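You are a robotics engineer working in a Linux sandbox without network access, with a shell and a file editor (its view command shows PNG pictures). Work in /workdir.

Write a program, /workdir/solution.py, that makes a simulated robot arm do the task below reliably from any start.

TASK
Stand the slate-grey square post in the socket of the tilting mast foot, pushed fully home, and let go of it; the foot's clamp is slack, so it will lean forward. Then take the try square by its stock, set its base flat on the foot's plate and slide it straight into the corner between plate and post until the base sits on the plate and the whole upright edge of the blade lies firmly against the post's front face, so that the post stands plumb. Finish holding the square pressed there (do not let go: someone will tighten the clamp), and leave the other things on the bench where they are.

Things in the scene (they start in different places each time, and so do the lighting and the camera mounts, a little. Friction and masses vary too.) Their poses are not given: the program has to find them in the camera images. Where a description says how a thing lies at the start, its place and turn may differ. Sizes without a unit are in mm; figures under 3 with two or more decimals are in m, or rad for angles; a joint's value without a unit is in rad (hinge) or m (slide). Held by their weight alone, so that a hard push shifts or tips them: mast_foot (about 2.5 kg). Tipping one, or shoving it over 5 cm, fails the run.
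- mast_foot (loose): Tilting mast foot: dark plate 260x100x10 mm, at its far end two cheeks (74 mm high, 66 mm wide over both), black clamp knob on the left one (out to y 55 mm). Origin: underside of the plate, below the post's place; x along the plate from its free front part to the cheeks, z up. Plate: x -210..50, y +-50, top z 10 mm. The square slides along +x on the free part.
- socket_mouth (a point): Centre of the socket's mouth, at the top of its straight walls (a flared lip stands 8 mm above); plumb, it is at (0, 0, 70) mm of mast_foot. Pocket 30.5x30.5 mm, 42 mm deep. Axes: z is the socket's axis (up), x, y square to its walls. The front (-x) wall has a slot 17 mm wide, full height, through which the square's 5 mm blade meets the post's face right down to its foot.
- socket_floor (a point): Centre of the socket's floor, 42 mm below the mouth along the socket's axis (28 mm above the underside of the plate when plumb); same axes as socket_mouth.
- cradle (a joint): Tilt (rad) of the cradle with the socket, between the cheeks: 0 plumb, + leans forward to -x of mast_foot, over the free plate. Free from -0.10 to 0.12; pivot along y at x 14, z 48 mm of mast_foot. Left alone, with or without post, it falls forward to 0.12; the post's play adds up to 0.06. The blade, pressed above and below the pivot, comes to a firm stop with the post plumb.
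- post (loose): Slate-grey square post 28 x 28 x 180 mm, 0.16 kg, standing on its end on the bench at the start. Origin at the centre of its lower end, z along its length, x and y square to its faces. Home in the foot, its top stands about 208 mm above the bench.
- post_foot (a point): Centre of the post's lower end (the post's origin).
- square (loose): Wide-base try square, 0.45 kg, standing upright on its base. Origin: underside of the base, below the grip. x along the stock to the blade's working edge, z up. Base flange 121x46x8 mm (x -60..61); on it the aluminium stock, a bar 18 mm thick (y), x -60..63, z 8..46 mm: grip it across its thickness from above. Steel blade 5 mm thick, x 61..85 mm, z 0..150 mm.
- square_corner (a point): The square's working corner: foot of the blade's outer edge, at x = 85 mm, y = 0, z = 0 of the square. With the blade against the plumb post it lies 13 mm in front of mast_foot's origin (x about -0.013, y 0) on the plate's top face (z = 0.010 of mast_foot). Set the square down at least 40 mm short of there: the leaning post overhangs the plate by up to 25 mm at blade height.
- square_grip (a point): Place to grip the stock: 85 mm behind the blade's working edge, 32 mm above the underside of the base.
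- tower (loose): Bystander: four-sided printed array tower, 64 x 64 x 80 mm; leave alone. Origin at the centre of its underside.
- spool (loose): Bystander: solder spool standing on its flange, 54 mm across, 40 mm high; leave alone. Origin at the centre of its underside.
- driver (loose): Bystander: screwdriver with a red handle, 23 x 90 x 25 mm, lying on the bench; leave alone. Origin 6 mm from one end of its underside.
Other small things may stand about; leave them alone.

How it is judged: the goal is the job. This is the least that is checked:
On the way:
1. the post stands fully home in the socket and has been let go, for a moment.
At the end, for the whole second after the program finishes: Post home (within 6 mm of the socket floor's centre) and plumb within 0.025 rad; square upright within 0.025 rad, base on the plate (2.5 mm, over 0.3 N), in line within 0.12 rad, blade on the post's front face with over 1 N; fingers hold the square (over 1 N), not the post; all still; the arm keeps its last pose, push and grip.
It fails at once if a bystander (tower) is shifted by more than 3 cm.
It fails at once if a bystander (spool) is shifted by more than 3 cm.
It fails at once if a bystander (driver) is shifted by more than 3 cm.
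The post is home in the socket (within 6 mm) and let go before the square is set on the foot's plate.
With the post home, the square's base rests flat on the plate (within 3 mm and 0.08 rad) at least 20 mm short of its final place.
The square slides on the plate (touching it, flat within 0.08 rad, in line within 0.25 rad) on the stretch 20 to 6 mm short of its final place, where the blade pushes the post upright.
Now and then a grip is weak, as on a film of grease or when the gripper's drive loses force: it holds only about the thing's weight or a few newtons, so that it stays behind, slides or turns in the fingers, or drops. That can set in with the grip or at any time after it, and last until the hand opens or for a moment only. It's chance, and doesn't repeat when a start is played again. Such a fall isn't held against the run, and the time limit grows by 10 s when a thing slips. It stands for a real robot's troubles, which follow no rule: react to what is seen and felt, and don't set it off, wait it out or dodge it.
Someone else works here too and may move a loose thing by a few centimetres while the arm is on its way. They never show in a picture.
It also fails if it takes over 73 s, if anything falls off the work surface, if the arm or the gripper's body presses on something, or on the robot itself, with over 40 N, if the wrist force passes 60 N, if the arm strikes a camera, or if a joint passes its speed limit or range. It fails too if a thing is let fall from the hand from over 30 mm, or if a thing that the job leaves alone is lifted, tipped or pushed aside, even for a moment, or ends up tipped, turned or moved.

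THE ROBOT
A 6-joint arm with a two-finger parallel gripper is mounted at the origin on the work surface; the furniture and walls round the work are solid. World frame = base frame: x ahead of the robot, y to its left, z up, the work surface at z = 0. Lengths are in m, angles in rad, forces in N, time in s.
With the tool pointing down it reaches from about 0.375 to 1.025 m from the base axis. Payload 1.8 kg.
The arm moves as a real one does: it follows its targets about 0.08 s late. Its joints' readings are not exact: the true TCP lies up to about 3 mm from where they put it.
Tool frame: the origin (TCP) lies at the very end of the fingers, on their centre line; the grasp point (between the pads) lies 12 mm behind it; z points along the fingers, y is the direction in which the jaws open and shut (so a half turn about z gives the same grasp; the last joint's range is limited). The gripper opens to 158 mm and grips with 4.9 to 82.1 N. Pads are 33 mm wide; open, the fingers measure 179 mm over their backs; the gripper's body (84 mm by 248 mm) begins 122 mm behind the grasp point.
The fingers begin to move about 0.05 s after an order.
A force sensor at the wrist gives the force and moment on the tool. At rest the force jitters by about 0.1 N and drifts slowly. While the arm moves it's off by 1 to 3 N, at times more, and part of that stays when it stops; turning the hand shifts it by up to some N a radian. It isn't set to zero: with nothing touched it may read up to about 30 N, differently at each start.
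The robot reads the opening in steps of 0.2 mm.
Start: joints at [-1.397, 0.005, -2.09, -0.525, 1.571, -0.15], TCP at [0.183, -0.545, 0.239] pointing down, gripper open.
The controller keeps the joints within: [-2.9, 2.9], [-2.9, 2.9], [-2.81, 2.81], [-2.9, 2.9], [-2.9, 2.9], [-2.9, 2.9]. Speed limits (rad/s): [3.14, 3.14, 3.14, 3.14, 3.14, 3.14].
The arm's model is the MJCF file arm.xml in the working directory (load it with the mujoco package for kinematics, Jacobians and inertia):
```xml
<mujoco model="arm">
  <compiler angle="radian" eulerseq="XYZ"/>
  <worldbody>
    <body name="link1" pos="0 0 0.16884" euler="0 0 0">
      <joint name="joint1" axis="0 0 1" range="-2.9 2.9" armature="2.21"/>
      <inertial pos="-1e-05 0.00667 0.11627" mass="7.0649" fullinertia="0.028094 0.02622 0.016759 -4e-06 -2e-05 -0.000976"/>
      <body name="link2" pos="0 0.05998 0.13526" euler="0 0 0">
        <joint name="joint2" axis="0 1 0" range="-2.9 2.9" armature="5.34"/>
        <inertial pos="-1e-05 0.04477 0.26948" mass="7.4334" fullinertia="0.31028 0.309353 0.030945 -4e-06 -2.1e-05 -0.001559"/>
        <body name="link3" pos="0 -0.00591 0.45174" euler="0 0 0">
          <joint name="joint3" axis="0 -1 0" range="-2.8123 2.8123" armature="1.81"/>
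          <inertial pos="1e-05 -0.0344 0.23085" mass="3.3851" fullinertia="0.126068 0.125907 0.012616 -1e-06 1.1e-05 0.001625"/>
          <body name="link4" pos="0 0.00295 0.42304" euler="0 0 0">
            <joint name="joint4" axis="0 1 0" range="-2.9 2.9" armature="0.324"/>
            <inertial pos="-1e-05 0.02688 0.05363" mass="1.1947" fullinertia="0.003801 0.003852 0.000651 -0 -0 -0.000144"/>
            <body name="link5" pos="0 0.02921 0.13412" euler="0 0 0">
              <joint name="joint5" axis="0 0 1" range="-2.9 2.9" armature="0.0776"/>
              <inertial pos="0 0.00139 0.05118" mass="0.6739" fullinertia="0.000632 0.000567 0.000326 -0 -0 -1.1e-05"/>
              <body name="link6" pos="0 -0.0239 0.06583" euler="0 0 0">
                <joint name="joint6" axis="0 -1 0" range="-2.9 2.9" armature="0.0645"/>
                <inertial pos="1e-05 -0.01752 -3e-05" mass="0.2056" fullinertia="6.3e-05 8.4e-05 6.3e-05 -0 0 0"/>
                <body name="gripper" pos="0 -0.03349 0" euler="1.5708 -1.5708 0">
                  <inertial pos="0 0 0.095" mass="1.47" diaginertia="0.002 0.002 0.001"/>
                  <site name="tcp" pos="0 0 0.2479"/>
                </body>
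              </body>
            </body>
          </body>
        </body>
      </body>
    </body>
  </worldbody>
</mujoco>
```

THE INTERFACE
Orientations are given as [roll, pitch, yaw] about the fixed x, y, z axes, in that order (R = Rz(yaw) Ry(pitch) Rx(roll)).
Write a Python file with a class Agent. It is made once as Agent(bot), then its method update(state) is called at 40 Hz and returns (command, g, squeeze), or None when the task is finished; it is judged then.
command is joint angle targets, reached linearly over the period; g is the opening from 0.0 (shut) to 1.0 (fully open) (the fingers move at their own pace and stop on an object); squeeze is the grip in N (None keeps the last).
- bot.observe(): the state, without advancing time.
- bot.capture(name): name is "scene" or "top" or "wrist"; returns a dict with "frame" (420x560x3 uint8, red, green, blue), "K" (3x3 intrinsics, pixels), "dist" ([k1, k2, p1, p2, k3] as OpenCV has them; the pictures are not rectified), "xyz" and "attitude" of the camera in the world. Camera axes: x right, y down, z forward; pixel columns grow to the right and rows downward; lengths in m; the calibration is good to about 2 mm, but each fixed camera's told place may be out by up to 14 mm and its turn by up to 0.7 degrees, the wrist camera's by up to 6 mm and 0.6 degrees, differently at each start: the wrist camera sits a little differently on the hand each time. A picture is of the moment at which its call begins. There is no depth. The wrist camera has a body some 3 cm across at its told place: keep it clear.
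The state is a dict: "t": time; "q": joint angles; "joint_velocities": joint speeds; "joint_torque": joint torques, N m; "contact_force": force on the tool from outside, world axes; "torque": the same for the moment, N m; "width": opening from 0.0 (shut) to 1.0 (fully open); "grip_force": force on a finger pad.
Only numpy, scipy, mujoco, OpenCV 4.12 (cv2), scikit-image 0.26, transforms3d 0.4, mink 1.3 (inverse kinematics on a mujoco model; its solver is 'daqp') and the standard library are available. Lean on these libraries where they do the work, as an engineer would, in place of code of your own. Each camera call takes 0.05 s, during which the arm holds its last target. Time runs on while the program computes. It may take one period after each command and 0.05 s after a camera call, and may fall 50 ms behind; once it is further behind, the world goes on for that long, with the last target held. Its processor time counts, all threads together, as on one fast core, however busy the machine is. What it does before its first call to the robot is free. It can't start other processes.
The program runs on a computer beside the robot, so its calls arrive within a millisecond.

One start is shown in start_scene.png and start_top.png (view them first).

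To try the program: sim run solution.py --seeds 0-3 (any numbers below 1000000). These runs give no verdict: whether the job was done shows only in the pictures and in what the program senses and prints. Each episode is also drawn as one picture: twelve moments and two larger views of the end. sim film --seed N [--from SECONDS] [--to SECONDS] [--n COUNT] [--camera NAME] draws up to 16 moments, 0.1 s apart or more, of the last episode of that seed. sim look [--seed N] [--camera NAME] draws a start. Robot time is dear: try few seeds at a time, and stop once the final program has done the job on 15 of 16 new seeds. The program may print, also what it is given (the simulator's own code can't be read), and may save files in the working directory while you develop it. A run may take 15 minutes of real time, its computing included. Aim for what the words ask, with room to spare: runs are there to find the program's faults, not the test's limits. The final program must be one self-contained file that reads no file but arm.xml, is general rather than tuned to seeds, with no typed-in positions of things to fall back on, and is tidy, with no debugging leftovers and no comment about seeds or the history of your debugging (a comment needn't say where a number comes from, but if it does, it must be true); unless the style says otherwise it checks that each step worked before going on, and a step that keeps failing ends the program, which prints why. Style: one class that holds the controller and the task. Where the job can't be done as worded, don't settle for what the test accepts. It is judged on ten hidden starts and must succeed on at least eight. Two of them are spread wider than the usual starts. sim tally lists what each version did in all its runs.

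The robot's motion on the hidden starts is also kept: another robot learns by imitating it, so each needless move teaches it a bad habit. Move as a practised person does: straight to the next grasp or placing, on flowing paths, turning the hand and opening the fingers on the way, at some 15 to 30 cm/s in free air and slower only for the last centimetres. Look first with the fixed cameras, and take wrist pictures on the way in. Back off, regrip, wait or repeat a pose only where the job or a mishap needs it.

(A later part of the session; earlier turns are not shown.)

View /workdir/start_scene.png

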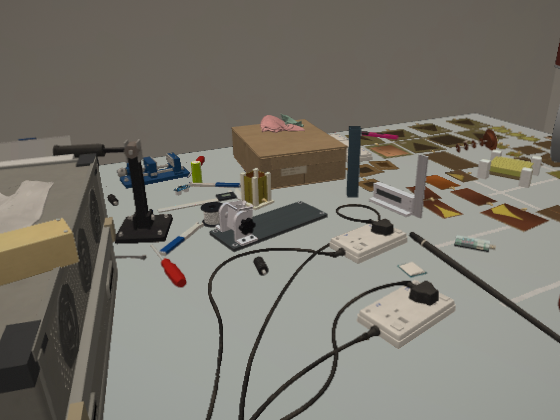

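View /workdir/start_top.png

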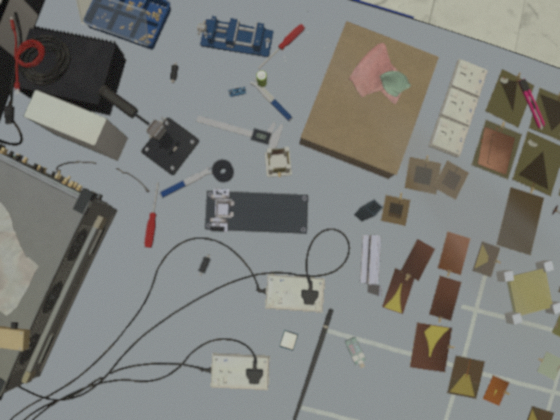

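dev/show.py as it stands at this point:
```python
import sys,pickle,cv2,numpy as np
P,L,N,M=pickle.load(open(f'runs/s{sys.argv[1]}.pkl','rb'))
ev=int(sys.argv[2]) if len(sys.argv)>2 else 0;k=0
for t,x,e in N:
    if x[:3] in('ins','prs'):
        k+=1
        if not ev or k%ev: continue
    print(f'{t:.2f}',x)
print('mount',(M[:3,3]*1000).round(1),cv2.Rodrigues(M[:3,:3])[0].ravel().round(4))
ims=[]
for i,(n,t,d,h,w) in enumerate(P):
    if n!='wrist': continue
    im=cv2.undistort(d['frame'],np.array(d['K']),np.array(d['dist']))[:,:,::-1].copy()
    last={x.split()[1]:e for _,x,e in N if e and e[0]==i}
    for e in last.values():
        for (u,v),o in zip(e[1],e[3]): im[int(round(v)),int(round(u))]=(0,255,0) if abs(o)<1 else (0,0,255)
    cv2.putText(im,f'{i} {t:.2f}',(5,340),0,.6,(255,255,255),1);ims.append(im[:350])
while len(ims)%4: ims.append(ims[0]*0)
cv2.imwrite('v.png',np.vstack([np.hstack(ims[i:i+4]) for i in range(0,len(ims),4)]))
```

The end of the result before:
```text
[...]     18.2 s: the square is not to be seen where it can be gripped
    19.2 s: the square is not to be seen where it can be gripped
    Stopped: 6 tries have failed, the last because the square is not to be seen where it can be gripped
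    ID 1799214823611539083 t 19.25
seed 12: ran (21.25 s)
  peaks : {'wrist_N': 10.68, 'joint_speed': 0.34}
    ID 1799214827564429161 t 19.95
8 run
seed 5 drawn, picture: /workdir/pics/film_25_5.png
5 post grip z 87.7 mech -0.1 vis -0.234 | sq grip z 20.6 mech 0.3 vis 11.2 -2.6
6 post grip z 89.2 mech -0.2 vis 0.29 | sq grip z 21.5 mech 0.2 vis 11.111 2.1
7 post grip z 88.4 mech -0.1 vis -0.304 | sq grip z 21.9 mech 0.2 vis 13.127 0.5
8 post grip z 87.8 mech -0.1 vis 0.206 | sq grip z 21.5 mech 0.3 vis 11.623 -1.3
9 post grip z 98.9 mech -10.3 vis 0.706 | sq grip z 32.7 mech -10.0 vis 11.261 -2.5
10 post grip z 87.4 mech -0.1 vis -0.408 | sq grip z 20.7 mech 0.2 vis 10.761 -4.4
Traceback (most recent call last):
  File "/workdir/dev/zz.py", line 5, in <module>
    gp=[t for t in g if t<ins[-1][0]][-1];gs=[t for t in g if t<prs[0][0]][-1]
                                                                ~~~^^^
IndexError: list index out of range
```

```bash
cd /workdir; python dev/show.py 7 | tail -20;  python dev/show.py 11 | tail -42 | head -28; cp v.png v1.png; python dev/show.py 9
```

View /workdir/v.png

View /workdir/v1.png

```text
7.95 fit post True 96 [0.958 1.    1.   ] [ 0.076 -0.002  0.277] [ 0.    -0.     0.001]
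7.97 search foot 0.596 [0.612 0.314 0.   ] 1.335
7.97 fit foot True 81 [0.961 1.   ] [-0.36  -0.439  0.406] [ 0.     0.    -0.003]
8.30 fit post True 88 [0.833 0.933 1.   ] [ 0.003 -0.009  0.081] [-0.  0.  0.]
8.30 fit foot True 92 [1. 1.] [-0.089 -0.276  0.29 ] [0. 0. 0.]
11.50 fit post True 84 [1.    0.818 0.843] [-0.061  0.778 -1.533] [ 0.008 -0.01   0.007]
11.50 home [-0.012  1.232 -1.54 ]
13.00 search square 0.593 [ 0.522 -0.084  0.   ] 2.938
13.03 fit square True 262 [0.92  0.921 1.   ] [ 0.509 -0.53   0.16 ] [-0.001 -0.     0.012]
13.05 fit square True 130 [0.837 0.818 0.395] [-1.947  0.578  0.151] [0.001 0.    0.009]
14.20 fit square True 214 [0.987 0.846 0.88 ] [-0.193 -0.191  0.249] [-0.    -0.001 -0.001]
14.50 fit square True 165 [0.94  0.838 0.652] [-0.251 -0.048  0.155] [-0.     0.001 -0.   ]
15.05 grip 0.018 59.978
15.62 fit square True 102 [1.    0.812 1.   ] [-0.068 -0.14   0.327] [0.    0.001 0.003]
15.65 fit foot True 34 [1. 1.] [2.157 0.054 0.145] [-0.     0.001  0.   ]
16.82 fit square True 101 [0.971 0.844 1.   ] [-0.077 -0.022  0.352] [0.    0.001 0.   ]
16.82 fit foot True 33 [0.958 1.   ] [-0.432 -0.268 -0.149] [-0.    -0.     0.001]
17.18 fit square True 89 [0.986 0.688 0.857] [-0.212 -0.011  0.286] [0.    0.001 0.   ]
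17.18 fit foot True 41 [1. 1.] [-0.436 -0.205 -0.177] [-0.  0.  0.]
mount [ 2.6 -0.3  0.5] [ 0.0051 -0.0048  0.0028]
17.00 fit foot False 16 [0.821] [ 0.882 -4.309  0.508] [ 0.    -0.001 -0.004]
17.02 search foot 0.243 [ 0.623  0.266 -0.001] 1.205
17.05 fit foot False 18 [0.952] [ 0.    -0.287  0.014] [-0.     0.     0.128]
17.12 again 0.201 [[-0.916 -0.4    0.     0.339]
 [ 0.4   -0.916  0.     0.681]
 [ 0.     0.     1.    -0.001]
 [ 0.     0.     0.     1.   ]]
17.15 fit square False -194 [0.2   0.    0.182] [-2.852 -0.195  0.003] [-0.002  0.    -0.008]
17.18 fit square False -158 [0.305 0.    0.136] [ 1.55   2.703 -3.215] [ 0.086  0.038 -0.018]
17.43 fit square False -124 [0.37  0.182 0.17 ] [-0.252  2.766 -0.014] [-0.001  0.001  0.058]
17.45 fit square False -100 [0.405 0.25  0.205] [-1.051  0.266  2.051] [-0.072 -0.007  0.027]
17.48 search square 0.297 [ 0.295  0.536 -0.001] 2.502
17.50 fit square False -106 [0.33  0.227 0.352] [-4.226  2.93  -0.021] [-0.001  0.001 -0.02 ]
17.52 fit square False -174 [0.308 0.182 0.023] [ 1.14  -2.414 -0.029] [ 0.     0.    -0.047]
17.55 fit square False -100 [0.276 0.045 0.476] [-7.362  1.101  0.971] [ 0.101 -0.006  0.165]
17.57 fit square False -150 [0.359 0.125 0.136] [-1.127  0.722  0.448] [ 0.102  0.034 -0.078]
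18.05 fit foot False 16 [0.821] [ 0.881 -4.306  0.507] [ 0.    -0.001 -0.004]
18.07 search foot 0.244 [ 0.623  0.266 -0.001] 1.205
18.10 fit foot False 18 [0.952] [ 0.    -0.279  0.013] [-0.     0.     0.128]
18.18 again 0.202 [[-0.91  -0.414  0.     0.339]
 [ 0.414 -0.91   0.     0.681]
 [ 0.     0.     1.    -0.001]
 [ 0.     0.     0.     1.   ]]
18.20 fit square False -202 [0.2   0.    0.136] [-2.751 -0.255  0.003] [-0.002 -0.     0.005]
18.20 fit square False -216 [0.165 0.    0.136] [ 3.712 -0.545  4.117] [-0.031 -0.042  0.011]
18.45 fit square False -98 [0.435 0.318 0.136] [-2.094  2.903 -0.043] [-0.002 -0.     0.064]
18.48 fit square False -96 [0.415 0.3   0.193] [-0.981  0.299  1.952] [-0.071 -0.009  0.026]
18.50 search square 0.285 [ 0.295  0.536 -0.001] 2.502
0.30 find post 1.773 [ 0.612 -0.021] [ 0.637 -0.026] 0.589 0.982
1.38 find square 0.957 [ 0.486 -0.053] [ 0.511 -0.061] -0.698 -0.698
2.20 find foot 1.326 [0.615 0.297] [0.64  0.298] 1.571 1.532
2.88 search post 0.843 [ 0.625 -0.032  0.   ] 1.096
2.88 fit post True 135 [0.947 0.786 1.   ] [ 2.348  2.276 -1.331] [-0.001  0.001 -0.054]
3.40 fit post True 154 [0.9   0.967 1.   ] [-2.546 -3.009  0.819] [-0.001 -0.001 -0.033]
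3.85 fit post False -144 [0.033 0.033 0.069] [-0.874 -0.011  0.003] [ 0.     0.    -0.001]
3.88 search post 0.868 [ 0.605 -0.043 -0.001] 1.009
3.90 fit post True 134 [0.767 0.867 0.971] [ 0.033  0.018 -0.115] [-0.002 -0.001  0.007]
5.72 grip 0.028 39.841
6.50 fit post True 14 [0.37  0.364 0.846] [ 1.314 -0.095 -0.606] [ 0.001  0.006 -0.   ]
7.60 fit post True 35 [0.519 0.364 1.   ] [-0.043 -0.024 -0.642] [ 0.  0. -0.]
7.62 search foot 0.554 [0.623 0.295 0.   ] 1.558
7.65 fit foot True 79 [0.978 1.   ] [ 0.385 -0.462  2.548] [-0.     0.001 -0.007]
7.95 fit post False 25 [0.481 0.267 1.   ] [-0.075 -0.044 -0.657] [ 0.    -0.    -0.001]
8.07 fit post True 74 [0.875 1.    1.   ] [0.783 0.048 6.323] [ 0.002 -0.006 -0.   ]
8.10 fit post False 4 [0.833 0.5   0.395] [ 2.6   -0.136  0.356] [ 0.    -0.019  0.   ]
8.10 fit post False 6 [0.833 0.5   0.425] [ 2.476 -0.125  5.508] [ 0.    -0.011 -0.   ]
8.12 fit post True 78 [0.958 1.    1.   ] [ 0.9    0.051 -2.179] [ 0.002 -0.006 -0.   ]
8.12 fit post True 53 [0.75  0.682 0.919] [-7.231 -0.064  6.222] [ 0.     0.099 -0.   ]
8.12 fit post False -14 [0.118 0.4   0.523] [ 0.668 -0.082  3.941] [ 0.002  0.025 -0.   ]
8.12 heldsearch [-0.006  0.001 -0.002  0.     1.     0.007]
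10.43 fit post True 144 [1. 1. 1.] [0.427 0.04  1.181] [-0.    -0.001 -0.001]
10.97 grip 0.028 39.968
12.05 fit post True 77 [0.958 1.    1.   ] [-0.374 -0.123  0.294] [0.002 0.001 0.001]
12.07 fit foot True 93 [1. 1.] [-0.589  0.667  0.68 ] [0.    0.    0.004]
15.18 fit post True 81 [0.818 0.864 0.859] [-0.833  0.626 -0.727] [ 0.006 -0.001  0.013]
15.18 home [-0.834  0.84  -0.751]
16.57 search square 0.594 [ 0.498 -0.068  0.   ] -0.698
16.60 fit square True 267 [0.92  0.941 0.977] [ 0.549  0.503 -0.042] [-0.002 -0.001 -0.004]
16.62 fit square False 133 [0.907 0.765 0.296] [-2.81  -0.563  0.004] [ 0.002 -0.001  0.001]
17.77 fit square True 253 [0.97  0.808 1.   ] [0.34  1.977 0.079] [ 0.    -0.     0.002]
18.07 fit square True 247 [0.958 0.87  0.987] [0.004 0.401 0.091] [ 0.  0. -0.]
18.62 grip 0.018 59.978
19.23 fit square True 138 [0.934 0.714 1.   ] [-0.296 -0.081  0.134] [ 0.     0.    -0.002]
19.23 fit foot True 36 [1. 1.] [ 1.474 -1.138  0.291] [0.    0.001 0.001]
20.90 fit square False -13 [0.766 0.786 0.03 ] [-0.268  0.124 -0.065] [0.001 0.    0.001]
21.02 fit square False -4 [0.882 0.455 0.041] [-1.392  0.138  1.112] [-0.     0.073  0.001]
21.05 fit square False -33 [0.723 0.308 0.055] [-1.735  0.172  1.481] [-0.   -0.08 -0.  ]
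21.05 fit square False -9 [0.892 0.333 0.027] [0.145 0.155 1.384] [ 0.   -0.03  0.  ]
21.07 fit square True 61 [0.916 0.571 0.424] [-0.304  0.072  2.067] [-0.     0.009  0.001]
21.07 fit square False -52 [0.597 0.25  0.101] [-3.963  0.181 -8.174] [0.    0.054 0.   ]
21.10 fit square False -59 [0.597 0.273 0.09 ] [-2.114  0.193  4.436] [0.    0.019 0.   ]
21.10 heldsearch [ 0.049 -0.002  0.     0.     0.999 -0.001]
22.55 fit square True 152 [0.94  0.722 0.486] [ 0.046 -1.064  0.489] [ 0.002  0.    -0.004]
23.07 grip 0.018 59.944
23.48 fit square True 64 [0.928 0.615 0.424] [ 1.094 -0.165  0.41 ] [ 0.001 -0.001  0.002]
23.50 fit foot True 46 [0.977 1.   ] [ 0.082 -0.038  0.124] [-0.    -0.    -0.002]
mount [-1.6 -2.  -2.5] [-0.0056 -0.0026  0.0009]
```

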